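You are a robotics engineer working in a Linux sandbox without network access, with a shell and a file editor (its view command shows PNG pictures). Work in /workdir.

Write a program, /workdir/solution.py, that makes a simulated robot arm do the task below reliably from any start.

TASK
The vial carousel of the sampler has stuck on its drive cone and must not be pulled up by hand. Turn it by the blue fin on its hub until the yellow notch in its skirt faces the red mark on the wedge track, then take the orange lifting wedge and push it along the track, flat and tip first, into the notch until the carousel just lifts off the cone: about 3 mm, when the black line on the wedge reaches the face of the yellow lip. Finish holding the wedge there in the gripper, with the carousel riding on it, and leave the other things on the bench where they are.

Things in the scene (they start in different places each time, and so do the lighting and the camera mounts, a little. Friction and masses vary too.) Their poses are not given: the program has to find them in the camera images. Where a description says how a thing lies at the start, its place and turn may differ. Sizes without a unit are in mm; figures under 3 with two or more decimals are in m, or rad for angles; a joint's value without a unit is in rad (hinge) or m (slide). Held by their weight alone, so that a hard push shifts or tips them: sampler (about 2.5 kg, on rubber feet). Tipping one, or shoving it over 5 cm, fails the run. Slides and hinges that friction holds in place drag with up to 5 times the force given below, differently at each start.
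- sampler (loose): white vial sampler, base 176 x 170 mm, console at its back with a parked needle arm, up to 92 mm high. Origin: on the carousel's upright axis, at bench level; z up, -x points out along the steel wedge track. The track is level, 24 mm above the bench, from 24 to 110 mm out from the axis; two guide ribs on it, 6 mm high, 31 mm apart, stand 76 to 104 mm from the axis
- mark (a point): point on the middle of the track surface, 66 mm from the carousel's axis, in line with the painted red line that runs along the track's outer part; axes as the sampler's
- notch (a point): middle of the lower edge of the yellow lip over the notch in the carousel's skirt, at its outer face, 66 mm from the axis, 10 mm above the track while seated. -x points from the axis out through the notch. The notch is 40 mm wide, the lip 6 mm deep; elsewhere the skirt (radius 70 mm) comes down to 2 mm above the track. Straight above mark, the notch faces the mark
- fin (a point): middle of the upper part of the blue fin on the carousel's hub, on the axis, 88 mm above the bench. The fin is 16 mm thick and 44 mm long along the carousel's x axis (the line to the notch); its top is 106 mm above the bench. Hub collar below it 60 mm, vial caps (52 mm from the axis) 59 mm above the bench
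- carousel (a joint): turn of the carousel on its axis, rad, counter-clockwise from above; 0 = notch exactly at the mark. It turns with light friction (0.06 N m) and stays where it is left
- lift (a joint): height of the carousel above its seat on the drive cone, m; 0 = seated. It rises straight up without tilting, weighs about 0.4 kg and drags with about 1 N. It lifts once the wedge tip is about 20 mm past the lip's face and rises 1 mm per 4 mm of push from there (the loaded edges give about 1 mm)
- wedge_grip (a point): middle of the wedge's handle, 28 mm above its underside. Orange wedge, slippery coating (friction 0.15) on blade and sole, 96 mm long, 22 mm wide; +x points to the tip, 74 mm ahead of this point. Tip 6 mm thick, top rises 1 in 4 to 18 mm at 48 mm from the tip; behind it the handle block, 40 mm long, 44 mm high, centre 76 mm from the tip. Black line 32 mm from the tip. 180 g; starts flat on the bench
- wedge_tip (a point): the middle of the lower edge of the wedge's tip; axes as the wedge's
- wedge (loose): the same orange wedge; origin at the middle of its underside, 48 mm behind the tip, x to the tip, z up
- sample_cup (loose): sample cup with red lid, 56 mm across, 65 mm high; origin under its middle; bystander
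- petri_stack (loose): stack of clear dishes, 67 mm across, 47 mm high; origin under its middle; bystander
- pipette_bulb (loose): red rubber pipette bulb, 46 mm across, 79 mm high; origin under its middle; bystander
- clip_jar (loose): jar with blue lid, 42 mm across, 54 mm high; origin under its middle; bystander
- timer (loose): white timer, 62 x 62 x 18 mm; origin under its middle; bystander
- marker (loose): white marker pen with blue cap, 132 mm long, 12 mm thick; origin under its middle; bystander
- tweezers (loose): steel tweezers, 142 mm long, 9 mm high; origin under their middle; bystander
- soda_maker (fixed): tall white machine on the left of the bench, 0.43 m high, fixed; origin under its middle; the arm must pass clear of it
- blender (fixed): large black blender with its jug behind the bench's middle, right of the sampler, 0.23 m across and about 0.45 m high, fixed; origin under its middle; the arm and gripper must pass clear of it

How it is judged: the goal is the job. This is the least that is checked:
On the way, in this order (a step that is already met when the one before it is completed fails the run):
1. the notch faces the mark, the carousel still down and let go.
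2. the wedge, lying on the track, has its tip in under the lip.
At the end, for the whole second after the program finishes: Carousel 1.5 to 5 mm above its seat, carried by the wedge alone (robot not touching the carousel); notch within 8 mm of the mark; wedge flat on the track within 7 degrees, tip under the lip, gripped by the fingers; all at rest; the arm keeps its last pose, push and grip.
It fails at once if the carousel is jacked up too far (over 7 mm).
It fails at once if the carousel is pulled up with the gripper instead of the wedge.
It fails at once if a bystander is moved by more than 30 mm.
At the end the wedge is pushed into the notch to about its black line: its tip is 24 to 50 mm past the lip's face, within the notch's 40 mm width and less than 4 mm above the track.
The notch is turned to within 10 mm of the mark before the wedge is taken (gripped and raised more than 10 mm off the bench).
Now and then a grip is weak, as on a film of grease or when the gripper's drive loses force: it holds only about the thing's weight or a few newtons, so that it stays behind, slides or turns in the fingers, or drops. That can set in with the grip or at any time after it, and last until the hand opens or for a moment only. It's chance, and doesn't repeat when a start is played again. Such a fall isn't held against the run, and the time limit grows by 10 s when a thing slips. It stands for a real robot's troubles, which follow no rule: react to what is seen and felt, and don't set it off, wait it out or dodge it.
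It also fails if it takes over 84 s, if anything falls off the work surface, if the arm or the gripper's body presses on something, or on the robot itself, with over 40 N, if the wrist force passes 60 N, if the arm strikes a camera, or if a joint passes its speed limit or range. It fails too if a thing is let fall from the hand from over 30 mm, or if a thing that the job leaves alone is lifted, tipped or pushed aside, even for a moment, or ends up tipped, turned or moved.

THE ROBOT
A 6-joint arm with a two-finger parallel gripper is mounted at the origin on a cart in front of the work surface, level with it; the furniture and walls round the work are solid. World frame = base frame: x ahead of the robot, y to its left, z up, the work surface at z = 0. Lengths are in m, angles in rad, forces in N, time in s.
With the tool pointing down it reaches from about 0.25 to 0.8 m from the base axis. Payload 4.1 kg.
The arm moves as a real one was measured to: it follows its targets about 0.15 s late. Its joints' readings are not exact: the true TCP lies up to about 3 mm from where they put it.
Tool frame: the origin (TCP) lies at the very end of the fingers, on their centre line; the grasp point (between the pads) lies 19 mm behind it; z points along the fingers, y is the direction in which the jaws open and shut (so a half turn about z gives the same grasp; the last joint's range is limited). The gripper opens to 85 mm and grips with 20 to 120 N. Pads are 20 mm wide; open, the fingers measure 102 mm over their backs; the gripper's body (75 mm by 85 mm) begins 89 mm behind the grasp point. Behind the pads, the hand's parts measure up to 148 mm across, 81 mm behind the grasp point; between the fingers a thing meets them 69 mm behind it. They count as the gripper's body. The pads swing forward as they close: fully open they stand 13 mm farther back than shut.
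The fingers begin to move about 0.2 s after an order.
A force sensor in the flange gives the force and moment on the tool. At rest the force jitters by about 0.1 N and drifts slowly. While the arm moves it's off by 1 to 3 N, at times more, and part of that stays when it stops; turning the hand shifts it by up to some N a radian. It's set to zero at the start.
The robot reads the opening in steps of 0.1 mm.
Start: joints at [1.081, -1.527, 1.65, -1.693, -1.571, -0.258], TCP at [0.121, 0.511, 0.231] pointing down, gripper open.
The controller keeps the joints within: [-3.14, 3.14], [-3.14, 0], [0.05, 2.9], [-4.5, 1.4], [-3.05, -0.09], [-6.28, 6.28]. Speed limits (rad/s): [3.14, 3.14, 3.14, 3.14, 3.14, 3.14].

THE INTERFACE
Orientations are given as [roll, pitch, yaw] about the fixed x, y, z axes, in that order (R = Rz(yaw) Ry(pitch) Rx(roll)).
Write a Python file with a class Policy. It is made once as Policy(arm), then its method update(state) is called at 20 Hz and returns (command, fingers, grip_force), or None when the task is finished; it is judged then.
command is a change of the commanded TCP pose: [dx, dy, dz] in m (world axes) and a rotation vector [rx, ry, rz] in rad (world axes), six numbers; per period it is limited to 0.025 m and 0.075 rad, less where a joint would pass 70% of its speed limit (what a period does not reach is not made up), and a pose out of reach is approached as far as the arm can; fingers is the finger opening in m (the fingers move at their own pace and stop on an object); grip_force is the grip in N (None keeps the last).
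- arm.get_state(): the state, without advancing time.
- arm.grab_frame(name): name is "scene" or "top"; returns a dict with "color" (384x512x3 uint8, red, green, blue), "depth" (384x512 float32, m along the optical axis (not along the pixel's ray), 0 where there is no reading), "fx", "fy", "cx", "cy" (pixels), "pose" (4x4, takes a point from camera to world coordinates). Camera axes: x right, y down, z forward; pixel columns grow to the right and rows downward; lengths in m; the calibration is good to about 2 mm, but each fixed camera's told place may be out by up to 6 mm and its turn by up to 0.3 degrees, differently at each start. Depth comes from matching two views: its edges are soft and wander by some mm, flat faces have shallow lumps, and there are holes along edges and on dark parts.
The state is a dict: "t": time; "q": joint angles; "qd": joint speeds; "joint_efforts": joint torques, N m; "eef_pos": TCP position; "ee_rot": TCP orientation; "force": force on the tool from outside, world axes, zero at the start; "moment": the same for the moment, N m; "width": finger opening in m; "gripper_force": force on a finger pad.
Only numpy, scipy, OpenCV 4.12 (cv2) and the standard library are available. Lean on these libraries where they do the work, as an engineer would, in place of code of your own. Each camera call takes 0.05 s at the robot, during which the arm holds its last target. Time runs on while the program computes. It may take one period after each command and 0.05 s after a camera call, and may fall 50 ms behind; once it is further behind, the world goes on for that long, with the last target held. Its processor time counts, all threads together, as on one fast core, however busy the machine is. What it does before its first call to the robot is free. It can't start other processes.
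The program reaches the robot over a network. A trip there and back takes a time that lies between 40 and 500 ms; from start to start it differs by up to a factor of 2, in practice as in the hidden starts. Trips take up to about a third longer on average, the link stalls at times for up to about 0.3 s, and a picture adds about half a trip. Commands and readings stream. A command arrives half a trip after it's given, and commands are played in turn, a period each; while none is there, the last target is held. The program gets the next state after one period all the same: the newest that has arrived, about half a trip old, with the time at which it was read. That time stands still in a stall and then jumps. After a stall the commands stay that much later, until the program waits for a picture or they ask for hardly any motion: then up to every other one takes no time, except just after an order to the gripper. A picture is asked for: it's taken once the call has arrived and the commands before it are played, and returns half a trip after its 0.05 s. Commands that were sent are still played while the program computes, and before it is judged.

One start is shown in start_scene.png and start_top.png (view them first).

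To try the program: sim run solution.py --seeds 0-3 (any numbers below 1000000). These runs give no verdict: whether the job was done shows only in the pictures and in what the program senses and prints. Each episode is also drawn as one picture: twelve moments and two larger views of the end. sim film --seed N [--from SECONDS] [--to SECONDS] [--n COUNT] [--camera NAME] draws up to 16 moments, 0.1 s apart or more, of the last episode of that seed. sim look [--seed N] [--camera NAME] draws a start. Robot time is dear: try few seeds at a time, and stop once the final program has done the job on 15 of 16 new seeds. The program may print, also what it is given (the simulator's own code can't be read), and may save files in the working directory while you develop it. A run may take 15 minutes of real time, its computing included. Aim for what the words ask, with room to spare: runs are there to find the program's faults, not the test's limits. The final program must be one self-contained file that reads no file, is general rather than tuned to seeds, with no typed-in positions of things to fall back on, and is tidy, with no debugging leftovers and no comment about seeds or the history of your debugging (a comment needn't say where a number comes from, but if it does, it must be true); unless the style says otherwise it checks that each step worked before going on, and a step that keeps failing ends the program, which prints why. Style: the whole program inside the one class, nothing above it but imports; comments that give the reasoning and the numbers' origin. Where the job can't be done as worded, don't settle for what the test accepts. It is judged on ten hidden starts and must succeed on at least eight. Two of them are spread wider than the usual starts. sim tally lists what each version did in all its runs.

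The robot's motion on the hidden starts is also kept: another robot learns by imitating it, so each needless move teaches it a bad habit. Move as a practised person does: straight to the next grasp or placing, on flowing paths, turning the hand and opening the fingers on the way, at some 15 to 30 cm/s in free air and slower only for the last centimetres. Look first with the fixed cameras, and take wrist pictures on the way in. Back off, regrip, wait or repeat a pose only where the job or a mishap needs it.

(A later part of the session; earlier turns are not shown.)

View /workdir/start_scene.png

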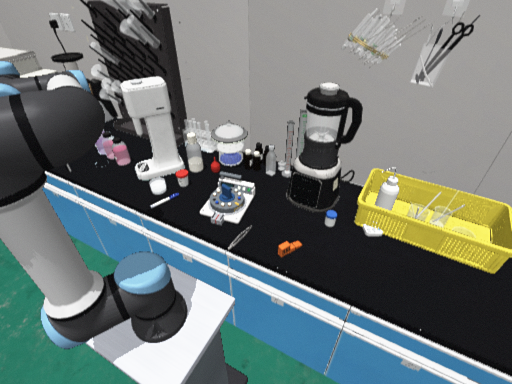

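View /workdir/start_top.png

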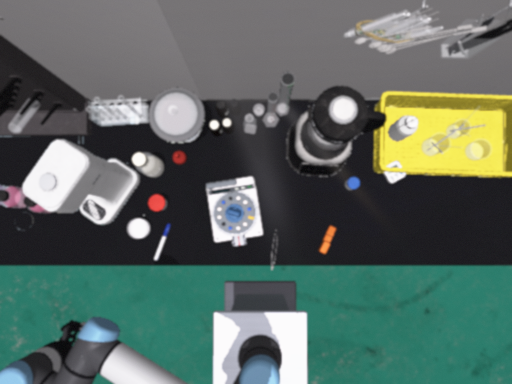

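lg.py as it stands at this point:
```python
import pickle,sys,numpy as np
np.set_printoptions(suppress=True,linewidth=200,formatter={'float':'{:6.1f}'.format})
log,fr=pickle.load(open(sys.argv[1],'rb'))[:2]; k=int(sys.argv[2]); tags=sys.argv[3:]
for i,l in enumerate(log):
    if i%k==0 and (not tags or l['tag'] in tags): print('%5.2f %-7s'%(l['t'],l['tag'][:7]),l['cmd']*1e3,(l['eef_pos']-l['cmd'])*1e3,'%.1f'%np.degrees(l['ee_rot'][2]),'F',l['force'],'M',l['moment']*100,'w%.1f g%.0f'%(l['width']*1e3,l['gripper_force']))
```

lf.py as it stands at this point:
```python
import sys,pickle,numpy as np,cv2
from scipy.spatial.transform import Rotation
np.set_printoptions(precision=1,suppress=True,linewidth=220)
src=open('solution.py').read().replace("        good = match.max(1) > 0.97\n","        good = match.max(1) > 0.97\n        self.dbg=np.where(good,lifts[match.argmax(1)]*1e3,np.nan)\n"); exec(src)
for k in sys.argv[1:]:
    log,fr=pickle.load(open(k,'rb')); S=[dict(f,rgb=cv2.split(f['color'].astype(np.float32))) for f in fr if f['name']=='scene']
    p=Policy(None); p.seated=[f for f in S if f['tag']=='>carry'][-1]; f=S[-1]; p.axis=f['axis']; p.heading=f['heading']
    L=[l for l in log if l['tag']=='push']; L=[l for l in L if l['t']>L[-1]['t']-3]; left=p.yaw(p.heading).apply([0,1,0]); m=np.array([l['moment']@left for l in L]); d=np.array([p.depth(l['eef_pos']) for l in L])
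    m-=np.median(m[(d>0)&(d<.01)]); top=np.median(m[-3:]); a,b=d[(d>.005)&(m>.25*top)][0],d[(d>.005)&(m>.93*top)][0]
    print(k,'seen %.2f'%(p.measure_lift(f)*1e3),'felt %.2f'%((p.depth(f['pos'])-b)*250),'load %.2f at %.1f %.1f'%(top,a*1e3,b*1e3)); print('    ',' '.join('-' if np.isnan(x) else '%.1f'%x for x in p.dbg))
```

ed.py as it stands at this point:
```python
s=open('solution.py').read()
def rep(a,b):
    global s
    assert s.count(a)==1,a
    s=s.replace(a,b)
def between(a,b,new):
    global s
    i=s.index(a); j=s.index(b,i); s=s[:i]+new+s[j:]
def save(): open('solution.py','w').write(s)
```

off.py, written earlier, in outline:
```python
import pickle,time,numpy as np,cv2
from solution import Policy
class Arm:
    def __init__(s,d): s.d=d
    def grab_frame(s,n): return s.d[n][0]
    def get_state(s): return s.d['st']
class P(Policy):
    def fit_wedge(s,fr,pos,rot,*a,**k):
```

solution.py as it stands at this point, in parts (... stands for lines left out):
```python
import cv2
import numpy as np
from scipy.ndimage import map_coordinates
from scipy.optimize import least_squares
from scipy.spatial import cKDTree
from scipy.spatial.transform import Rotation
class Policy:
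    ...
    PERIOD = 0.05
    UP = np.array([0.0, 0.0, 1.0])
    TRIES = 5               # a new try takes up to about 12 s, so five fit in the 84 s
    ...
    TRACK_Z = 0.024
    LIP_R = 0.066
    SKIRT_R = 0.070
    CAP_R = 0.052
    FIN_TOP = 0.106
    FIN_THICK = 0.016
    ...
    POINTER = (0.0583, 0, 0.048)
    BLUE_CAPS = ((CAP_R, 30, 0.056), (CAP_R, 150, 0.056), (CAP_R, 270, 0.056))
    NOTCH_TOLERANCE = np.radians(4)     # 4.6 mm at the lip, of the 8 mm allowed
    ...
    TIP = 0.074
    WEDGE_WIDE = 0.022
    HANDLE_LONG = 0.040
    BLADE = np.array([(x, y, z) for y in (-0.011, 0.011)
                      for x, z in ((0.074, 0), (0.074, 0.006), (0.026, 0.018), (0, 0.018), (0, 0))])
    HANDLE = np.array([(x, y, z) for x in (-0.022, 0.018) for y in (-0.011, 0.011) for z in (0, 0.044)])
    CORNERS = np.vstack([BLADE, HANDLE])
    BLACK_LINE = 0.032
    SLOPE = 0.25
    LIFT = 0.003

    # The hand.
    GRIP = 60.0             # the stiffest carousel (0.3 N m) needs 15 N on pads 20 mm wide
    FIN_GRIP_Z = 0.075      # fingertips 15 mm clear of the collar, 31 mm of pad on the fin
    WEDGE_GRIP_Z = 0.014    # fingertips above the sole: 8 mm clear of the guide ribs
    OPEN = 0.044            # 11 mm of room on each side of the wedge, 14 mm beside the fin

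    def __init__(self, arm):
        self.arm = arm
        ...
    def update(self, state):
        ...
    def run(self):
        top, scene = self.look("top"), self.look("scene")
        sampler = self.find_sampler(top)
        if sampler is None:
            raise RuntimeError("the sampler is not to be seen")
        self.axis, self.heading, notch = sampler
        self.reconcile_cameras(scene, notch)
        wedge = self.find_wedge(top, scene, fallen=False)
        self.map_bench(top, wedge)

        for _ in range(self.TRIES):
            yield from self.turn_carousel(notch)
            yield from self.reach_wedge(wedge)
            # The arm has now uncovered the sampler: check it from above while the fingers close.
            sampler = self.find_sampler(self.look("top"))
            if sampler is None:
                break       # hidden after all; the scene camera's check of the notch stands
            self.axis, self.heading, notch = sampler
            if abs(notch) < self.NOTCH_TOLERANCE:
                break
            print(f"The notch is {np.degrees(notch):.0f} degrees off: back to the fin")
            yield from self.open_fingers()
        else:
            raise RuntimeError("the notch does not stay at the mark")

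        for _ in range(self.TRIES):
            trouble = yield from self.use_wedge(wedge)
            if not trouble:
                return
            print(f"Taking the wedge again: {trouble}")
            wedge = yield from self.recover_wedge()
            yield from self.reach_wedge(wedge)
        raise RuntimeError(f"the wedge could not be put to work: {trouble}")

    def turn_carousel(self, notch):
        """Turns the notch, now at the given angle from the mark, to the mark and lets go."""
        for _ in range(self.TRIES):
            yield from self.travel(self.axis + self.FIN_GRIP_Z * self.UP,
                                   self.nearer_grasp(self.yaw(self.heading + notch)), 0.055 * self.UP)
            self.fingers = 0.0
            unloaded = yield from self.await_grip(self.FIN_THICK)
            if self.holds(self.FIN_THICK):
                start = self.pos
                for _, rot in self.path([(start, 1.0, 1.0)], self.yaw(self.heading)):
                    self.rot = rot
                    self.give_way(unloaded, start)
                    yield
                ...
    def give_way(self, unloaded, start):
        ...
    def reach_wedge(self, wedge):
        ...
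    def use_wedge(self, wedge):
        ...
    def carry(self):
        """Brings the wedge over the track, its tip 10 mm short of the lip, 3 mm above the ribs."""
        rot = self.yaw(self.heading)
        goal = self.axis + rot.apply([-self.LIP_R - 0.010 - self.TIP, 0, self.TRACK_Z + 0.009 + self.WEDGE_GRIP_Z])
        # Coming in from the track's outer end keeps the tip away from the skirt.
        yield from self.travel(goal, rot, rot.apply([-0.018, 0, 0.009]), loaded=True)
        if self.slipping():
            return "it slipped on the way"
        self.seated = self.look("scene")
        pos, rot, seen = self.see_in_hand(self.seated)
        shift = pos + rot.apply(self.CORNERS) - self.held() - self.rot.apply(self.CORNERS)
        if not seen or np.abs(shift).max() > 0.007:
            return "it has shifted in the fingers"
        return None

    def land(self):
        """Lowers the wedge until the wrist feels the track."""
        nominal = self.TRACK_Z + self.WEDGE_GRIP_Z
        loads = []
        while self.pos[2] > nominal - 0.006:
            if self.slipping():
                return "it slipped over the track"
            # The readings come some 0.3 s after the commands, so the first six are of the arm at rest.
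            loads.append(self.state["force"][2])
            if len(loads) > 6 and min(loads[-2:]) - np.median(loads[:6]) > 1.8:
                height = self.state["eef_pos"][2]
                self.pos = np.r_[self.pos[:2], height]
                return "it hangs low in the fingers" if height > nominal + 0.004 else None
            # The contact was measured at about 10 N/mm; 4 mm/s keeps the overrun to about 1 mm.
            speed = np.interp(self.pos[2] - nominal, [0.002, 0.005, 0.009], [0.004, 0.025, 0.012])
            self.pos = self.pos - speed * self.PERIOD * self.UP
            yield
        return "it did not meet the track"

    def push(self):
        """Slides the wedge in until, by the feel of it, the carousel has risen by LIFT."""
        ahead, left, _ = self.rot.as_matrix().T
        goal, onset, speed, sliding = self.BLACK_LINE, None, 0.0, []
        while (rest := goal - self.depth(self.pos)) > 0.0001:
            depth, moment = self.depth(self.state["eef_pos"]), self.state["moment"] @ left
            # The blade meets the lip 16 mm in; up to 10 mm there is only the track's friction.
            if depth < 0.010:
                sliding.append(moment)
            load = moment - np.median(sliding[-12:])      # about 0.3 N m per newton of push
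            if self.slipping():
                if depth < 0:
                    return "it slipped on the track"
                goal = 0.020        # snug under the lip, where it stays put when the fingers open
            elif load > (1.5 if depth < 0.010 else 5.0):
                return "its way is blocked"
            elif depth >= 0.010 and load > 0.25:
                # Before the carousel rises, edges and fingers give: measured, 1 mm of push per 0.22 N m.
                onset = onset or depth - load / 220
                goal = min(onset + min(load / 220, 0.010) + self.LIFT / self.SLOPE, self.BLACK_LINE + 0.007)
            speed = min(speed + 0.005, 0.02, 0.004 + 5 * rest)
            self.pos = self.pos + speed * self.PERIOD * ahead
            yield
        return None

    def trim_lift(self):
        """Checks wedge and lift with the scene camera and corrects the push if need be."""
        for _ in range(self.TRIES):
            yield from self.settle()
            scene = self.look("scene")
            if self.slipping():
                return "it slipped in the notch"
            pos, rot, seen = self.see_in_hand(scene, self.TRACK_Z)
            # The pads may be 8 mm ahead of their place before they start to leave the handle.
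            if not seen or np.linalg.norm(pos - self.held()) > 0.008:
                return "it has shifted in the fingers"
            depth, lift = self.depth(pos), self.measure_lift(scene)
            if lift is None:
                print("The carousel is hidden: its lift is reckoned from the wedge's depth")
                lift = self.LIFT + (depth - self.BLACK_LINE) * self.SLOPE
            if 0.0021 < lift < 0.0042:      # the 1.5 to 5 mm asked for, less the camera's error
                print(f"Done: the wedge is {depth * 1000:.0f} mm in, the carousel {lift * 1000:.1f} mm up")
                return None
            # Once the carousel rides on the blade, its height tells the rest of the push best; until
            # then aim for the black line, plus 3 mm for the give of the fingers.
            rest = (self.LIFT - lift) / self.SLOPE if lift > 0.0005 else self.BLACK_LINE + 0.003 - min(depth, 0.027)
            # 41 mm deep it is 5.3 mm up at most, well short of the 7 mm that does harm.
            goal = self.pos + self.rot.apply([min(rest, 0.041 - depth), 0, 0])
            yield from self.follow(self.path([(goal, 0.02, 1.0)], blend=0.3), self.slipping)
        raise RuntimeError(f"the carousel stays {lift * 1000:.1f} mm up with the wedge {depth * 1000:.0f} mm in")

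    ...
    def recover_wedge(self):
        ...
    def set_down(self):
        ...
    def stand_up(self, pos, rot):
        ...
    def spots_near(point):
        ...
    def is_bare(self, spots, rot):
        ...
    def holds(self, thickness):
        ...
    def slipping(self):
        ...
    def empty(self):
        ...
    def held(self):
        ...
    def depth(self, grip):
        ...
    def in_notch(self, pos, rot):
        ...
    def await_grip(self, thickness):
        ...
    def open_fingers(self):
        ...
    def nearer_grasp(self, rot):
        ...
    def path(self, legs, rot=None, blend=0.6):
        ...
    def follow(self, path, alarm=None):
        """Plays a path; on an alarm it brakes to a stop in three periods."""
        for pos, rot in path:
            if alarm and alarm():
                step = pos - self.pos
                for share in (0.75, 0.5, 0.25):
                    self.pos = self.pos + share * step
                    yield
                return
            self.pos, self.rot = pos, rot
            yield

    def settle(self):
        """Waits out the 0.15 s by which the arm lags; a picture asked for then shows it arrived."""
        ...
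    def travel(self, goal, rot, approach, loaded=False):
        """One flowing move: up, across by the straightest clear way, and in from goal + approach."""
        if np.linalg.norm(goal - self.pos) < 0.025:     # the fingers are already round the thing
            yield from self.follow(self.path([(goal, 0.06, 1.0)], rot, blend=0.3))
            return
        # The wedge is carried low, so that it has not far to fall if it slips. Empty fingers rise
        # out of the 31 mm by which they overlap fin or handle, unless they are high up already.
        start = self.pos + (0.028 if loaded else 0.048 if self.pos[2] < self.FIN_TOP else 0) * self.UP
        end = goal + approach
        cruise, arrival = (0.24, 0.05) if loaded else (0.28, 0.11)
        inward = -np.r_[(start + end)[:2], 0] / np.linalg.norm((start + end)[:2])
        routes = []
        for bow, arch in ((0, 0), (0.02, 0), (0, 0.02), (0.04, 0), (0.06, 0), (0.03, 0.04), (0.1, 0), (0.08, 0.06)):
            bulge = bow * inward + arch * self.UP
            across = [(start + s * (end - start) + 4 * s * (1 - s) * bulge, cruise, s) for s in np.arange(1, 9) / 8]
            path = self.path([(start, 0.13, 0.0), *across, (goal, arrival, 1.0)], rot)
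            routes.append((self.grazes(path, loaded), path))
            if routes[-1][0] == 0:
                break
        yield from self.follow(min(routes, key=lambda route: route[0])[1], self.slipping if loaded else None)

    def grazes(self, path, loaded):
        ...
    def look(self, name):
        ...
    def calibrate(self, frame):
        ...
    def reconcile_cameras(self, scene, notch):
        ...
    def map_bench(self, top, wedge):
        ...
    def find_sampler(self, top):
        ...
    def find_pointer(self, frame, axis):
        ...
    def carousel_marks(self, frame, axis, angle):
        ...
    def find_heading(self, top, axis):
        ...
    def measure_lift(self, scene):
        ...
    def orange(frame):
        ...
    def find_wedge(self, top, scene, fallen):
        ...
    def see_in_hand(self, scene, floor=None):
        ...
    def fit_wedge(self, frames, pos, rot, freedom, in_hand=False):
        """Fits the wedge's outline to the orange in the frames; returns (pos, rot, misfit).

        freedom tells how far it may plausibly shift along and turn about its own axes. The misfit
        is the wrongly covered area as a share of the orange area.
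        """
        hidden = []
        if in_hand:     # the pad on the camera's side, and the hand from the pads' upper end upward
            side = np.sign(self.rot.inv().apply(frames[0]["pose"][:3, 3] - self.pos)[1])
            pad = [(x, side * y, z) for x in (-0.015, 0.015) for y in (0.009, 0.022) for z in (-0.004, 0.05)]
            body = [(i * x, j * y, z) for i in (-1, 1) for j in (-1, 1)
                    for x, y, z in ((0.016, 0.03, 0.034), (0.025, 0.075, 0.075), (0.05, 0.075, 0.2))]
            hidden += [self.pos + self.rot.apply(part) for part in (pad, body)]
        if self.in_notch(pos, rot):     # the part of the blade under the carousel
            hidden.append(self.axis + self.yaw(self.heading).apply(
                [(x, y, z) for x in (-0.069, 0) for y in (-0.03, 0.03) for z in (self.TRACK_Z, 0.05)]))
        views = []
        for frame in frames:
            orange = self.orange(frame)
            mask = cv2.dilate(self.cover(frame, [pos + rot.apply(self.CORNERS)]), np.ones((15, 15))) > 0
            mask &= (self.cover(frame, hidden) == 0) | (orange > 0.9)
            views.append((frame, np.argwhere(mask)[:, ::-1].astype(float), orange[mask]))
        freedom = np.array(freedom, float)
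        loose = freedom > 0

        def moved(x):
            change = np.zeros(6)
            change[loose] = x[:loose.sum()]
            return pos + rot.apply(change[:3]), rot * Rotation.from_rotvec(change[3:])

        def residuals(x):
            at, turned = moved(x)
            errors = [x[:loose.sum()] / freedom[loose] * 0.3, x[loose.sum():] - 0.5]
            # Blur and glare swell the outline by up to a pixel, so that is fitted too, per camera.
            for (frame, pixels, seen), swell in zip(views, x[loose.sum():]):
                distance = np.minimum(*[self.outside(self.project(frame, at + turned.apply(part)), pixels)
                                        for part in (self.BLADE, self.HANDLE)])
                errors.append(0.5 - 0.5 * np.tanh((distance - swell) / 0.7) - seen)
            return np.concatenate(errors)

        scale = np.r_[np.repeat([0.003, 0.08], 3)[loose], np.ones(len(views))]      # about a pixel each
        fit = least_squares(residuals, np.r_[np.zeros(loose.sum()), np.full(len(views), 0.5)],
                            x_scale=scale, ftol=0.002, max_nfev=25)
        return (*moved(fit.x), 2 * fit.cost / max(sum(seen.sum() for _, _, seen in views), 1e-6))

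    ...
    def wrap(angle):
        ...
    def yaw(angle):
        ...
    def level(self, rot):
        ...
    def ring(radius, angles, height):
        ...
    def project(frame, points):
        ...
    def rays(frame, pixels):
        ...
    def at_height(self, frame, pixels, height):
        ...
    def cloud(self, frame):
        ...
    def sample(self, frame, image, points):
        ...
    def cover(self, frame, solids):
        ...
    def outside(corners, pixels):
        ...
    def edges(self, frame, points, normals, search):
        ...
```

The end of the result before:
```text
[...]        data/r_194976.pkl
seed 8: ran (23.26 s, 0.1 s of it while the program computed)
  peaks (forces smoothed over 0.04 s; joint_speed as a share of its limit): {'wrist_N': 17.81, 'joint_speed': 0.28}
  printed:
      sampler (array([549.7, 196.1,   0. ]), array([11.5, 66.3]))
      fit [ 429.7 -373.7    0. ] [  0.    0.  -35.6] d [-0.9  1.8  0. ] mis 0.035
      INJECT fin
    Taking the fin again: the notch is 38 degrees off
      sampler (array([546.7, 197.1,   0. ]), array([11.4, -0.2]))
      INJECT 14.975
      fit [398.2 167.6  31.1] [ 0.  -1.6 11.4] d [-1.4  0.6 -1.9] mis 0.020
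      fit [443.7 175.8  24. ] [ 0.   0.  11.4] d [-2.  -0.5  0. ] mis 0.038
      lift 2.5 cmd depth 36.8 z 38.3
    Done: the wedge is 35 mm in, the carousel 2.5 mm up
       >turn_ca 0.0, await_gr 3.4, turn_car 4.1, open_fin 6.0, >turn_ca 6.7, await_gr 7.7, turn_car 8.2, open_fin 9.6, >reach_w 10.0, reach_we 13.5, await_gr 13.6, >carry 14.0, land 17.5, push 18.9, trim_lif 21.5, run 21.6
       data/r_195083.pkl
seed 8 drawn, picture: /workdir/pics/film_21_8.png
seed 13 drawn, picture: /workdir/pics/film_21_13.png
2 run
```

```bash
cd /workdir; python3 lg.py data/r_194319.pkl 1 | awk '($1>9.7&&$1<11.3)||($1>13.9&&$1<15)'; echo; python3 lg.py data/r_194009.pkl 2 push trim_lift; python3 lf.py data/r_194319.pkl data/r_194009.pkl data/r_194004.pkl data/r_193933.pkl data/r_194976.pkl data/r_195083.pkl
```

```text
 9.73 await_g [ 530.5 -365.2   14.0] [   0.0    0.0    0.0] 22.7 F [  -1.9   -0.8   13.5] M [  29.7   59.2   -3.7] w20.8 g23
 9.78 >carry  [ 530.5 -365.2   14.1] [   0.2   -0.2    0.3] 22.7 F [  -0.2   -1.9    3.0] M [  -1.6    4.9   -0.1] w19.0 g59
 9.83 >carry  [ 530.5 -365.2   14.3] [   0.2   -0.2    0.0] 22.7 F [  -0.4   -1.9    3.7] M [  -6.6    2.7   -1.2] w19.0 g59
 9.88 >carry  [ 530.5 -365.2   15.0] [   0.2   -0.2   -0.7] 22.7 F [  -0.2   -2.2    3.9] M [  -6.3    3.3   -0.9] w19.0 g59
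 9.93 >carry  [ 530.5 -365.2   16.4] [   0.2   -0.2   -2.1] 22.7 F [  -0.2   -2.3    3.6] M [  -6.2    0.6    0.5] w19.0 g59
 9.98 >carry  [ 530.5 -365.1   18.7] [   0.2   -0.2   -4.3] 22.7 F [   0.0   -2.1    3.5] M [  -5.9   -0.9    0.3] w19.0 g59
10.03 >carry  [ 530.3 -364.9   20.9] [   0.3   -0.4   -6.7] 22.7 F [  -0.3   -2.2   -0.7] M [  -6.1    1.1   -1.3] w20.2 g36
10.08 >carry  [ 530.2 -364.7   22.5] [   0.3   -0.5   -8.2] 22.7 F [   0.3   -2.0   -0.6] M [  -7.7   -0.2   -1.0] w20.2 g36
10.13 >carry  [ 530.2 -364.6   23.2] [   0.2   -0.5   -8.8] 22.7 F [  -0.0   -1.8   -1.6] M [  -5.3    3.1   -2.4] w20.3 g34
10.18 set_dow [ 530.2 -364.6   23.2] [   0.2   -0.4   -8.1] 22.7 F [  -0.5   -2.2   -1.9] M [  -6.4    3.3   -0.6] w20.3 g34
10.23 set_dow [ 530.2 -364.6   23.2] [   0.2   -0.4   -6.8] 22.7 F [   0.2   -1.7   -2.1] M [  -7.3    2.1   -1.6] w20.3 g33
10.28 set_dow [ 530.2 -364.6   23.2] [   0.1   -0.3   -5.4] 22.7 F [   0.1   -2.0   -1.9] M [  -6.0    2.9   -0.7] w20.3 g33
10.33 set_dow [ 530.2 -364.6   23.2] [   0.1   -0.2   -3.4] 22.7 F [  -0.1   -2.2   -1.9] M [  -8.0    2.4   -0.4] w20.3 g32
10.38 set_dow [ 530.2 -364.6   23.2] [   0.1   -0.1   -2.0] 22.7 F [  -0.4   -2.5   -1.4] M [  -6.4    2.8   -0.9] w20.3 g32
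10.43 set_dow [ 530.2 -364.6   23.2] [   0.0   -0.1   -1.2] 22.7 F [   0.0   -2.0   -1.6] M [  -6.8    3.2   -0.8] w20.3 g32
10.48 set_dow [ 530.2 -364.6   23.2] [  -0.0   -0.0   -0.6] 22.7 F [  -0.1   -1.9   -1.6] M [  -6.0    2.5   -1.2] w20.3 g31
10.77 set_dow [ 530.2 -364.6   23.2] [  -0.1    0.1   -0.2] 22.7 F [   0.4   -2.0   -1.8] M [  -6.7    2.4   -1.1] w20.3 g31
10.82 set_dow [ 530.2 -364.6   23.2] [  -0.1    0.1   -0.2] 22.7 F [   0.2   -2.0   -1.8] M [  -5.8    2.1   -0.6] w20.3 g31
10.88 set_dow [ 530.2 -364.6   23.2] [  -0.1    0.1   -0.2] 22.7 F [   0.0   -2.1   -2.0] M [  -7.1    1.4   -1.8] w20.3 g31
10.93 set_dow [ 530.2 -364.6   23.2] [  -0.1    0.1   -0.2] 22.7 F [  -0.1   -1.8   -1.9] M [  -6.4    2.1   -1.9] w20.3 g31
10.97 set_dow [ 530.2 -364.6   23.2] [  -0.1    0.1   -0.2] 22.7 F [  -0.0   -2.0   -1.8] M [  -7.5    1.2   -2.0] w20.3 g31
11.03 open_fi [ 530.2 -364.6   23.2] [  -0.1    0.1   -0.1] 22.7 F [   0.0   -2.1   -2.0] M [  -6.9    2.9   -1.0] w20.3 g31
11.07 open_fi [ 530.2 -364.6   23.2] [  -0.1    0.1   -0.1] 22.7 F [  -0.0   -1.9   -1.8] M [  -6.5    2.3   -1.0] w20.2 g32
11.12 open_fi [ 530.2 -364.6   23.2] [  -0.1    0.1   -0.2] 22.7 F [   0.2   -1.8   -1.8] M [  -6.8    1.9   -2.1] w20.2 g33
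11.18 open_fi [ 530.2 -364.6   23.2] [  -0.1    0.1   -0.1] 22.7 F [   0.2   -1.9   -1.7] M [  -6.6    3.4   -0.5] w20.2 g33
11.22 open_fi [ 530.2 -364.6   23.2] [  -0.1    0.1   -0.2] 22.7 F [   0.1   -2.1   -1.9] M [  -6.7    3.3   -0.4] w20.2 g33
11.27 open_fi [ 530.2 -364.6   23.2] [  -0.1    0.1   -0.2] 22.7 F [   0.1   -2.0   -1.8] M [  -6.7    2.5   -0.9] w20.2 g33
13.93 >carry  [ 476.9 -280.2   44.0] [  34.2  -63.6   -4.7] 20.0 F [   0.5   -3.9   -2.5] M [ -19.5   -2.5   -2.6] w19.0 g59
13.97 >carry  [ 471.4 -269.5   44.2] [  36.0  -67.5   -3.6] 19.7 F [   1.1   -3.0   -2.0] M [ -15.8   -1.3   -3.1] w19.0 g59
14.02 >carry  [ 466.0 -258.8   44.5] [  36.5  -69.3   -2.7] 19.2 F [   0.3   -3.5   -1.9] M [ -13.8   -0.5   -2.7] w19.0 g59
14.07 >carry  [ 460.7 -248.0   44.7] [  36.6  -70.4   -2.2] 18.7 F [  -0.3   -3.2   -1.5] M [ -11.9    0.7   -2.0] w19.0 g59
14.12 >carry  [ 455.5 -237.3   44.9] [  36.5  -71.1   -1.9] 18.2 F [  -0.4   -2.4   -1.4] M [ -10.6    3.5   -1.1] w19.0 g59
14.18 >carry  [ 450.3 -226.4   45.2] [  35.3  -69.8   -1.6] 17.6 F [  -0.1   -2.8   -1.0] M [  -9.3    4.5   -1.3] w19.0 g59
14.22 >carry  [ 445.2 -215.6   45.4] [  34.9  -70.2   -1.6] 17.0 F [  -1.3   -2.4   -1.1] M [  -9.7    5.2   -1.2] w19.0 g59
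14.28 >carry  [ 440.2 -204.7   45.7] [  34.5  -70.5   -1.5] 16.5 F [  -0.8   -2.8   -1.3] M [  -8.3    3.5   -2.5] w19.4 g52
14.32 >carry  [ 436.4 -196.5   45.9] [  32.8  -68.0   -1.4] 15.9 F [  -0.7   -3.0   -1.2] M [  -6.8   -2.1   -2.1] w21.2 g15
14.38 >carry  [ 434.0 -191.0   46.0] [  29.9  -62.7   -1.3] 15.4 F [   0.8   -3.0   -1.8] M [  -8.9    4.3   -2.3] w18.5 g64
14.43 >carry  [ 432.7 -188.3   46.1] [  25.9  -54.7   -1.1] 14.8 F [   0.0   -2.6   -2.2] M [  -8.6    3.7   -2.2] w18.5 g64
14.47 set_dow [ 432.7 -188.3   45.8] [  20.7  -43.9   -0.6] 14.2 F [  -0.7   -3.2   -1.9] M [  -7.0    3.9   -2.1] w18.5 g64
14.76 set_dow [ 432.7 -188.3   44.7] [   1.4   -2.9    1.4] 12.9 F [  -0.1   -2.0   -1.4] M [   3.1    7.5   -2.3] w18.5 g64
14.82 set_dow [ 432.7 -188.3   42.4] [   0.7   -1.3    3.7] 12.8 F [   0.1   -2.7   -1.1] M [  -3.3    5.0   -3.4] w18.5 g64
14.87 set_dow [ 432.7 -188.3   39.3] [   0.3   -0.7    6.8] 12.8 F [  -0.2   -2.9   -1.0] M [  -5.8    5.6   -3.4] w18.5 g64
14.92 set_dow [ 432.7 -188.3   36.5] [   0.1   -0.3    9.5] 12.8 F [   0.3   -3.0   -1.0] M [  -7.7    3.8   -2.4] w18.5 g64
14.96 set_dow [ 432.7 -188.3   34.8] [   0.1   -0.2   11.1] 12.8 F [   0.4   -3.4   -1.5] M [  -8.5    3.5   -3.6] w18.5 g64

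13.60 push    [ 437.6   38.7   38.3] [  -0.3   -0.0    0.0] 10.8 F [  -3.3   -2.3    1.2] M [   4.5    6.6    6.9] w19.0 g59
13.71 push    [ 438.8   38.9   38.3] [  -1.3   -0.3   -0.3] 10.8 F [  -3.9   -2.4    4.0] M [   7.2   15.8    7.7] w19.0 g59
13.81 push    [ 440.8   39.3   38.3] [  -3.1   -0.7   -0.4] 10.8 F [  -4.2   -2.4    5.8] M [   6.2   20.1    8.6] w19.0 g60
13.91 push    [ 442.8   39.7   38.3] [  -4.8   -1.0   -0.1] 10.8 F [  -3.5   -2.6    1.6] M [  -4.5   11.3    5.8] w19.0 g59
14.01 push    [ 444.7   40.0   38.3] [  -5.7   -1.1   -0.0] 10.8 F [  -3.4   -2.4    0.6] M [  -2.6    9.6    6.9] w19.0 g59
14.11 push    [ 446.7   40.4   38.3] [  -6.0   -1.2    0.0] 10.8 F [  -3.4   -2.1    0.7] M [  -2.3    7.9    5.7] w19.0 g59
14.21 push    [ 448.7   40.8   38.3] [  -6.0   -1.2    0.1] 10.8 F [  -3.3   -2.5    0.5] M [  -2.7    8.4    5.7] w19.0 g59
14.31 push    [ 450.6   41.2   38.3] [  -6.1   -1.2    0.0] 10.8 F [  -3.2   -2.2    0.6] M [  -3.1    9.6    6.0] w19.0 g59
14.40 push    [ 452.6   41.5   38.3] [  -6.2   -1.2    0.1] 10.8 F [  -3.0   -2.8    0.9] M [  -2.8   10.9    7.4] w19.0 g59
14.51 push    [ 454.6   41.9   38.3] [  -6.1   -1.2    0.1] 10.8 F [  -3.3   -2.7    0.9] M [  -1.7   11.4    7.0] w19.0 g59
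14.61 push    [ 456.5   42.3   38.3] [  -6.1   -1.2    0.1] 10.8 F [  -3.1   -2.6    1.2] M [  -2.9   13.1    6.7] w19.0 g59
14.71 push    [ 458.5   42.7   38.3] [  -6.0   -1.2    0.1] 10.8 F [  -3.2   -2.6    1.7] M [  -3.3   15.3    4.8] w19.0 g59
14.81 push    [ 460.4   43.1   38.3] [  -6.0   -1.2    0.1] 10.8 F [  -3.8   -2.5    2.0] M [  -3.8   15.4    6.4] w19.0 g59
14.91 push    [ 462.4   43.4   38.3] [  -6.0   -1.2    0.1] 10.8 F [  -3.3   -2.3    2.2] M [  -3.9   17.2    6.1] w19.0 g59
15.01 push    [ 464.4   43.8   38.3] [  -6.0   -1.2    0.1] 10.8 F [  -3.5   -2.1    2.2] M [  -4.0   19.1    6.5] w19.0 g59
15.11 push    [ 466.3   44.2   38.3] [  -6.0   -1.2    0.1] 10.8 F [  -3.8   -2.0    2.4] M [  -4.9   21.0    6.6] w19.0 g59
15.21 push    [ 468.3   44.6   38.3] [  -6.0   -1.2    0.1] 10.8 F [  -3.7   -2.5    2.8] M [  -4.0   23.6    5.9] w19.0 g59
15.31 push    [ 470.3   44.9   38.3] [  -6.0   -1.2    0.1] 10.8 F [  -3.5   -2.3    2.2] M [  -4.7   23.6    6.1] w19.0 g59
15.41 push    [ 472.2   45.3   38.3] [  -6.0   -1.2    0.2] 10.8 F [  -4.0   -2.5    2.9] M [  -6.0   30.7    6.9] w19.0 g59
15.51 push    [ 474.2   45.7   38.3] [  -6.0   -1.2    0.2] 10.8 F [  -5.4   -2.9    4.5] M [ -13.0   69.9    6.9] w19.0 g59
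15.61 push    [ 476.2   46.1   38.3] [  -6.1   -1.3    0.2] 10.8 F [  -6.7   -2.9    6.1] M [ -22.5  114.3    7.6] w19.0 g60
15.71 push    [ 478.1   46.4   38.3] [  -6.2   -1.3    0.2] 10.8 F [  -8.2   -3.3    7.4] M [ -31.6  162.0    7.1] w19.0 g60
15.81 push    [ 480.1   46.8   38.3] [  -6.3   -1.4    0.2] 10.8 F [ -10.3   -3.8    9.0] M [ -41.7  209.3    6.5] w19.0 g60
15.90 push    [ 482.1   47.2   38.3] [  -6.5   -1.4    0.2] 10.8 F [ -11.1   -4.1   10.0] M [ -48.5  245.7    7.3] w19.0 g60
16.01 push    [ 483.8   47.5   38.3] [  -6.2   -1.3    0.2] 10.8 F [ -11.6   -4.1   10.1] M [ -49.0  242.3    8.6] w19.0 g60
16.11 push    [ 484.9   47.7   38.3] [  -5.3   -1.2    0.2] 10.8 F [ -11.4   -3.5    9.7] M [ -48.8  243.7    7.6] w19.0 g60
16.20 push    [ 485.5   47.9   38.3] [  -4.1   -1.0    0.2] 10.8 F [ -11.7   -3.9   10.1] M [ -49.4  243.3    6.6] w19.0 g60
16.31 trim_li [ 485.5   47.9   38.3] [  -2.3   -0.6    0.2] 10.8 F [ -11.6   -3.6   10.2] M [ -48.9  242.7    8.7] w19.0 g60
16.41 trim_li [ 485.6   47.9   38.3] [  -1.2   -0.4    0.2] 10.8 F [ -11.6   -3.9   10.3] M [ -48.3  245.1    8.1] w19.0 g60
16.73 trim_li [ 486.3   48.0   38.3] [  -1.1   -0.4    0.2] 10.8 F [ -11.7   -4.1   10.1] M [ -51.2  244.6    7.3] w19.0 g60
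16.83 trim_li [ 487.8   48.3   38.3] [  -2.6   -0.7    0.2] 10.8 F [ -11.8   -4.2   10.3] M [ -51.0  254.9    8.0] w19.0 g60
16.93 trim_li [ 488.9   48.5   38.3] [  -3.5   -0.8    0.2] 10.8 F [ -11.6   -4.0   10.0] M [ -50.8  245.9    7.2] w19.0 g60
17.02 trim_li [ 489.0   48.5   38.3] [  -2.9   -0.7    0.2] 10.8 F [ -11.6   -4.5   10.0] M [ -49.9  246.6    7.8] w19.0 g60
17.13 trim_li [ 489.0   48.5   38.3] [  -1.6   -0.5    0.2] 10.8 F [ -11.1   -4.3   10.3] M [ -49.2  244.8    7.6] w19.0 g60
data/r_194319.pkl seen 2.80 felt 2.66 load 1.33 at 19.0 24.6
     3.2 3.2 1.7 2.9 3.1 2.5 - - - - - - - - - - 2.7 - 3.2 3.2 3.4 2.8 - 2.5 - - - - - - 2.4 2.5 2.9 3.5 4.2 3.1 3.1 2.4 2.5 2.1 1.9 2.5 3.2 2.3 0.9
data/r_194009.pkl seen 3.65 felt 3.65 load 2.33 at 22.3 28.0
     - - - - - - - - - - - - - - 4.3 3.9 3.8 3.4 3.7 3.8 - - - - - - - - - - - - - - - 3.9 3.6 3.6 3.8 3.7 2.7 3.0 3.6 3.3 2.7
data/r_194004.pkl seen 2.70 felt 2.86 load 1.25 at 17.9 22.6
     2.9 3.2 1.8 3.6 3.2 2.7 2.8 1.7 - - - - 3.1 3.5 3.6 - 3.0 2.2 2.1 2.2 - - - 3.7 - - - - - - 2.9 - - - - 3.3 2.7 2.4 2.3 1.9 2.2 2.2 2.0 1.3 1.4
data/r_193933.pkl seen 3.10 felt 2.80 load 1.46 at 18.9 23.9
     3.1 3.2 3.0 - - - - - - - - - - - - - 2.8 2.9 3.0 3.1 3.2 - 2.7 2.4 - - - - - - - - 3.5 4.1 4.5 3.5 2.9 3.3 3.5 3.4 3.2 2.2 1.2 2.7 2.1
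data/r_194976.pkl seen 2.75 felt 2.92 load 1.50 at 17.7 22.5
     2.8 2.8 3.2 2.8 - - - - - - - - - 2.9 3.9 - 2.5 2.5 3.0 2.8 - 1.7 2.3 2.4 - - - - - - - - 3.9 3.9 4.2 3.9 3.3 2.2 2.7 2.6 1.8 1.8 2.5 2.4 1.3
data/r_195083.pkl seen 2.50 felt 2.87 load 1.52 at 19.6 25.4
     - - - - - - - - - - - - - - - 2.6 2.6 2.6 2.3 2.3 2.5 2.8 2.4 2.1 - - - - - - - - - - - - - 3.4 2.5 2.5 2.3 2.4 2.7 3.2 2.9
```

```bash
cd /workdir; cat > e3.py <<'E'
from ed import *
between("        # Coming in from the track's outer end","    def land(self):",
'''        for _ in range(self.TRIES):
            # Coming in from the track's outer end keeps the tip away from the skirt.
            arrived = yield from self.travel(goal, rot, rot.apply([-0.018, 0, 0.009]), loaded=True)
            if self.slipping():
                break
            if not arrived:     # the grip faltered but holds: go on if the wedge has kept its place
                yield from self.settle()
            self.seated = self.look("scene")
            pos, tilt, seen = self.see_in_hand(self.seated)
            shift = pos + tilt.apply(self.CORNERS) - self.held() - self.rot.apply(self.CORNERS)
            if not seen or np.abs(shift).max() > 0.007:     # a true grip is seen up to 4 mm out
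                return "it has shifted in the fingers"
            if arrived:
                return None
        return "it slipped on the way"

''')
rep('''        """Plays a path; on an alarm it brakes to a stop in three periods."""''','''        """Plays a path and returns True; on an alarm it brakes in three periods and returns False."""''')
rep('''                    yield
                return
            self.pos, self.rot = pos, rot
            yield
''','''                    yield
                return False
            self.pos, self.rot = pos, rot
            yield
        return True
''')
between("        if np.linalg.norm(goal - self.pos) < 0.025:","        end = goal + approach",
'''        alarm = self.slipping if loaded else None
        if np.linalg.norm(goal - self.pos) < 0.025:     # all but there: the fingers are round the thing
            return (yield from self.follow(self.path([(goal, 0.06, 1.0)], rot, blend=0.4), alarm))
        if loaded:      # carried low, the wedge has not far to fall if it slips
            start = np.r_[self.pos[:2], max(self.pos[2], self.WEDGE_GRIP_Z + 0.028)]
        else:           # low fingers first rise out of the 31 mm by which they overlap fin or handle
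            start = self.pos + 0.048 * self.UP * (self.pos[2] < self.FIN_TOP)
''')
rep("        yield from self.follow(min(routes, key=lambda route: route[0])[1], self.slipping if loaded else None)","        return (yield from self.follow(min(routes, key=lambda route: route[0])[1], alarm))")
rep("        routes = []\n","        routes = []     # bowed towards the robot, away from the tall things at the back, or arched\n")
rep("self.BLACK_LINE + 0.007)","self.DEEPEST)")
rep("    LIFT = 0.003\n","""    LIFT = 0.003
    AIM = BLACK_LINE + 0.003    # depth for that lift if nothing tells better: the loaded fingers give
    DEEPEST = 0.041             # lifts it 5.3 mm at most, well short of the 7 mm that does harm
""")
rep("(depth - self.BLACK_LINE) * self.SLOPE","(depth - self.AIM) * self.SLOPE")
between("            # Once the carousel rides on the blade","            yield from self.follow(self.path([(goal, 0.02, 1.0)]",
'''            # Once the carousel rides on the blade, its height tells the rest of the push best.
            rest = (self.LIFT - lift) / self.SLOPE
            if lift < 0.0005:
                rest = max(rest, self.AIM - depth)
            goal = self.pos + self.rot.apply([min(rest, self.DEEPEST - depth), 0, 0])
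''')
rep('''            mask &= (self.cover(frame, hidden) == 0) | (orange > 0.9)
''','''            # What is much nearer to the camera, such as the arm's wrist, hides the wedge too.
            nearer = (frame["depth"] > 0) & (frame["depth"] < (pos - frame["pose"][:3, 3]) @ frame["pose"][:3, 2] - 0.15)
            mask &= ((self.cover(frame, hidden) == 0) & ~nearer) | (orange > 0.9)
''')
save()
E
python3 e3.py; mkdir -p looks; for s in $(seq 100 159); do for c in top scene; do f=$(sim look --seed $s --camera $c | awk '{print $2}'); cp $f looks/${c}_$s.png; done; done
cat > lk.py <<'E'
from off import *
d=pickle.load(open('data/s0.pkl','rb')); p=Policy(Arm(d)); top=p.look('top'); top['pose'][2,3]+=.01; T=[]
for s in range(100,160):
    o=[];I=[]
    for c in('scene','top'):
        im=cv2.imread(f'looks/{c}_{s}.png')[:,:,::-1].copy(); f=dict(top,color=im,rgb=cv2.split(im.astype(np.float32)))
        O=p.orange(f); k,l,st,ce=cv2.connectedComponentsWithStats((O>.7).astype(np.uint8)); a=np.sort(st[1:,4])[::-1]; o.append(a[:2].tolist())
        u,v=ce[1+st[1:,4].argmax()].astype(int); I+=[im[v-20:v+20,u-20:u+20,::-1],np.repeat((O*255).astype(np.uint8)[v-20:v+20,u-20:u+20,None],3,2)]
    T.append(np.hstack(I)); r=p.find_sampler(f)
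    if r:
        R,G,B=f['rgb']; k,l,st,ce=cv2.connectedComponentsWithStats(((B-R>20)&(B>1.3*R)&(B>G)).astype(np.uint8)); u,v=p.project(f,r[0]+[0,0,.06]).astype(int)
        e,se=p.carousel_marks(f,r[0],r[1]+r[2]); o+=[int(st[l[v,u],4]),round(float(abs(e-se).max()*1e3),1),round(float(np.percentile((B/R)[v-6:v+7,u-6:u+7],10)),2)]
    print(s,o,r and (r[0][:2]*1e3).round().tolist()+np.degrees(r[1:]).round().tolist())
cv2.imwrite('a.png',cv2.resize(np.vstack([np.hstack(T[i:i+5]) for i in range(0,60,5)]),None,fx=2.4,fy=2.4,interpolation=0))
E
python3 lk.py
```

View /workdir/a.png

```text
100 [[168, 2], [267], 262, 0.5, 1.58] [505.0, 190.0, -19.0, 70.0]
101 [[160], [273], 265, 0.8, 1.91] [578.0, 148.0, 3.0, 41.0]
102 [[183], [276], 260, 0.7, 1.67] [582.0, 148.0, -6.0, 58.0]
103 [[194], [282], 268, 0.6, 1.9] [590.0, 169.0, 14.0, 66.0]
104 [[163], [283], 276, 1.1, 1.93] [581.0, 187.0, -14.0, 45.0]
105 [[148], [267], 264, 0.9, 1.74] [551.0, 147.0, 2.0, 46.0]
106 [[227, 1], [290], 281, 0.3, 2.16] [609.0, 77.0, -2.0, 70.0]
107 [[274], [269], 266, 0.5, 2.04] [569.0, 90.0, 11.0, 50.0]
108 [[234], [290], 268, 0.6, 1.86] [573.0, 88.0, -7.0, 39.0]
109 [[153, 1], [275], 272, 0.7, 1.78] [518.0, 121.0, -8.0, 55.0]
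110 [[315, 1], [309], 270, 0.3, 2.04] [501.0, 89.0, -1.0, 38.0]
111 [[245, 5], [277, 12], 281, 0.6, 1.95] [504.0, 81.0, 8.0, 62.0]
112 [[194, 1], [282], 265, 0.2, 2.0] [593.0, 79.0, -19.0, 32.0]
113 [[172], [252], 262, 0.6, 1.68] [549.0, 153.0, 3.0, 48.0]
114 [[230], [256], 268, 0.4, 1.77] [529.0, 81.0, 8.0, 55.0]
115 [[254], [264], 278, 0.3, 1.9] [561.0, 43.0, 13.0, 28.0]
116 [[231], [251], 267, 0.8, 1.7] [571.0, 31.0, 17.0, 50.0]
117 [[277], [278], 262, 0.4, 2.15] [630.0, 39.0, -7.0, 50.0]
118 [[173], [280], 272, 0.6, 2.01] [548.0, 156.0, -12.0, 51.0]
119 [[179], [274], 274, 0.4, 1.71] [510.0, 217.0, -13.0, 61.0]
120 [[220, 1], [273], 272, 0.4, 1.84] [634.0, 132.0, 7.0, 53.0]
121 [[273], [258], 272, 0.8, 1.79] [567.0, 71.0, 4.0, 54.0]
122 [[176], [278], 272, 0.4, 1.62] [591.0, 80.0, -10.0, 64.0]
123 [[175], [300], 271, 0.4, 1.97] [535.0, 136.0, -14.0, 44.0]
124 [[191], [285], 260, 0.5, 1.84] [506.0, 139.0, 11.0, 57.0]
125 [[146], [263], 256, 0.5, 1.53] [596.0, 165.0, -14.0, 33.0]
126 [[156], [288], 273, 0.6, 1.98] [541.0, 174.0, 21.0, 34.0]
127 [[216], [271], 273, 0.2, 1.86] [593.0, 145.0, 17.0, 42.0]
128 [[132], [278], 283, 0.5, 2.0] [510.0, 173.0, -2.0, 32.0]
129 [[166, 3], [281], 278, 0.7, 1.9] [587.0, 136.0, 14.0, 62.0]
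130 [[170], [250], 274, 0.5, 1.87] [615.0, 87.0, -2.0, 61.0]
131 [[163], [265], 266, 0.6, 1.86] [546.0, 94.0, -15.0, 32.0]
132 [[263, 1], [280], 270, 0.7, 2.06] [598.0, 36.0, 14.0, 65.0]
133 [[164], [276], 273, 0.6, 1.79] [568.0, 50.0, 5.0, 54.0]
134 [[205, 2], [275], 266, 0.4, 1.97] [575.0, 134.0, 12.0, 42.0]
135 [[221, 1], [286, 8], 242, 0.8, 1.61] [557.0, 75.0, 19.0, 39.0]
136 [[195, 1], [246], 255, 0.6, 1.65] [577.0, 39.0, -7.0, 65.0]
137 [[275], [266], 266, 0.6, 1.73] [511.0, 141.0, 6.0, 49.0]
138 [[296], [247], 263, 0.4, 1.65] [539.0, 91.0, 17.0, 66.0]
139 [[192, 2], [294], 264, 0.3, 1.71] [548.0, 123.0, -19.0, 69.0]
140 [[223], [254], 305, 0.5, 2.13] [520.0, 95.0, -12.0, 55.0]
141 [[188, 1], [305], 274, 0.9, 1.95] [515.0, 192.0, -13.0, 52.0]
142 [[193], [258], 270, 0.8, 1.7] [500.0, 165.0, 18.0, 62.0]
143 [[169], [275], 259, 0.6, 1.67] [560.0, 155.0, 7.0, 59.0]
144 [[357], [263], 256, 0.3, 1.62] [539.0, 200.0, -14.0, 41.0]
145 [[226, 1], [251], 273, 0.4, 1.87] [539.0, 88.0, -13.0, 67.0]
146 [[237, 1], [273], 252, 1.1, 1.59] [565.0, 104.0, -5.0, 67.0]
147 [[299], [276], 265, 0.5, 1.92] [500.0, 106.0, 3.0, 62.0]
148 [[170], [263], 262, 0.6, 1.86] [578.0, 178.0, 7.0, 45.0]
149 [[169], [278], 266, 0.5, 1.92] [607.0, 37.0, 8.0, 48.0]
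150 [[229], [260], 266, 0.3, 2.01] [572.0, 210.0, -6.0, 58.0]
151 [[191], [272], 283, 0.3, 1.63] [538.0, 124.0, 8.0, 49.0]
152 [[210, 2], [272], 273, 0.5, 1.88] [523.0, 109.0, 1.0, 52.0]
153 [[174, 1], [277], 270, 0.4, 1.83] [515.0, 183.0, 14.0, 45.0]
154 [[228], [281, 1], 277, 0.4, 2.05] [520.0, 180.0, -13.0, 68.0]
155 [[232, 1], [246], 280, 0.5, 1.83] [541.0, 94.0, 4.0, 39.0]
156 [[236, 3], [308], 262, 0.6, 2.0] [576.0, 131.0, -8.0, 44.0]
157 [[247], [280], 291, 0.4, 2.12] [577.0, 67.0, -12.0, 43.0]
158 [[245, 1], [256], 267, 0.4, 1.61] [582.0, 50.0, 2.0, 61.0]
159 [[257, 2], [258], 254, 1.0, 1.77] [566.0, 84.0, -7.0, 71.0]
/workdir/lk.py:12: RuntimeWarning: divide by zero encountered in divide
  e,se=p.carousel_marks(f,r[0],r[1]+r[2]); o+=[int(st[l[v,u],4]),round(float(abs(e-se).max()*1e3),1),round(float(np.percentile((B/R)[v-6:v+7,u-6:u+7],10)),2)]
```

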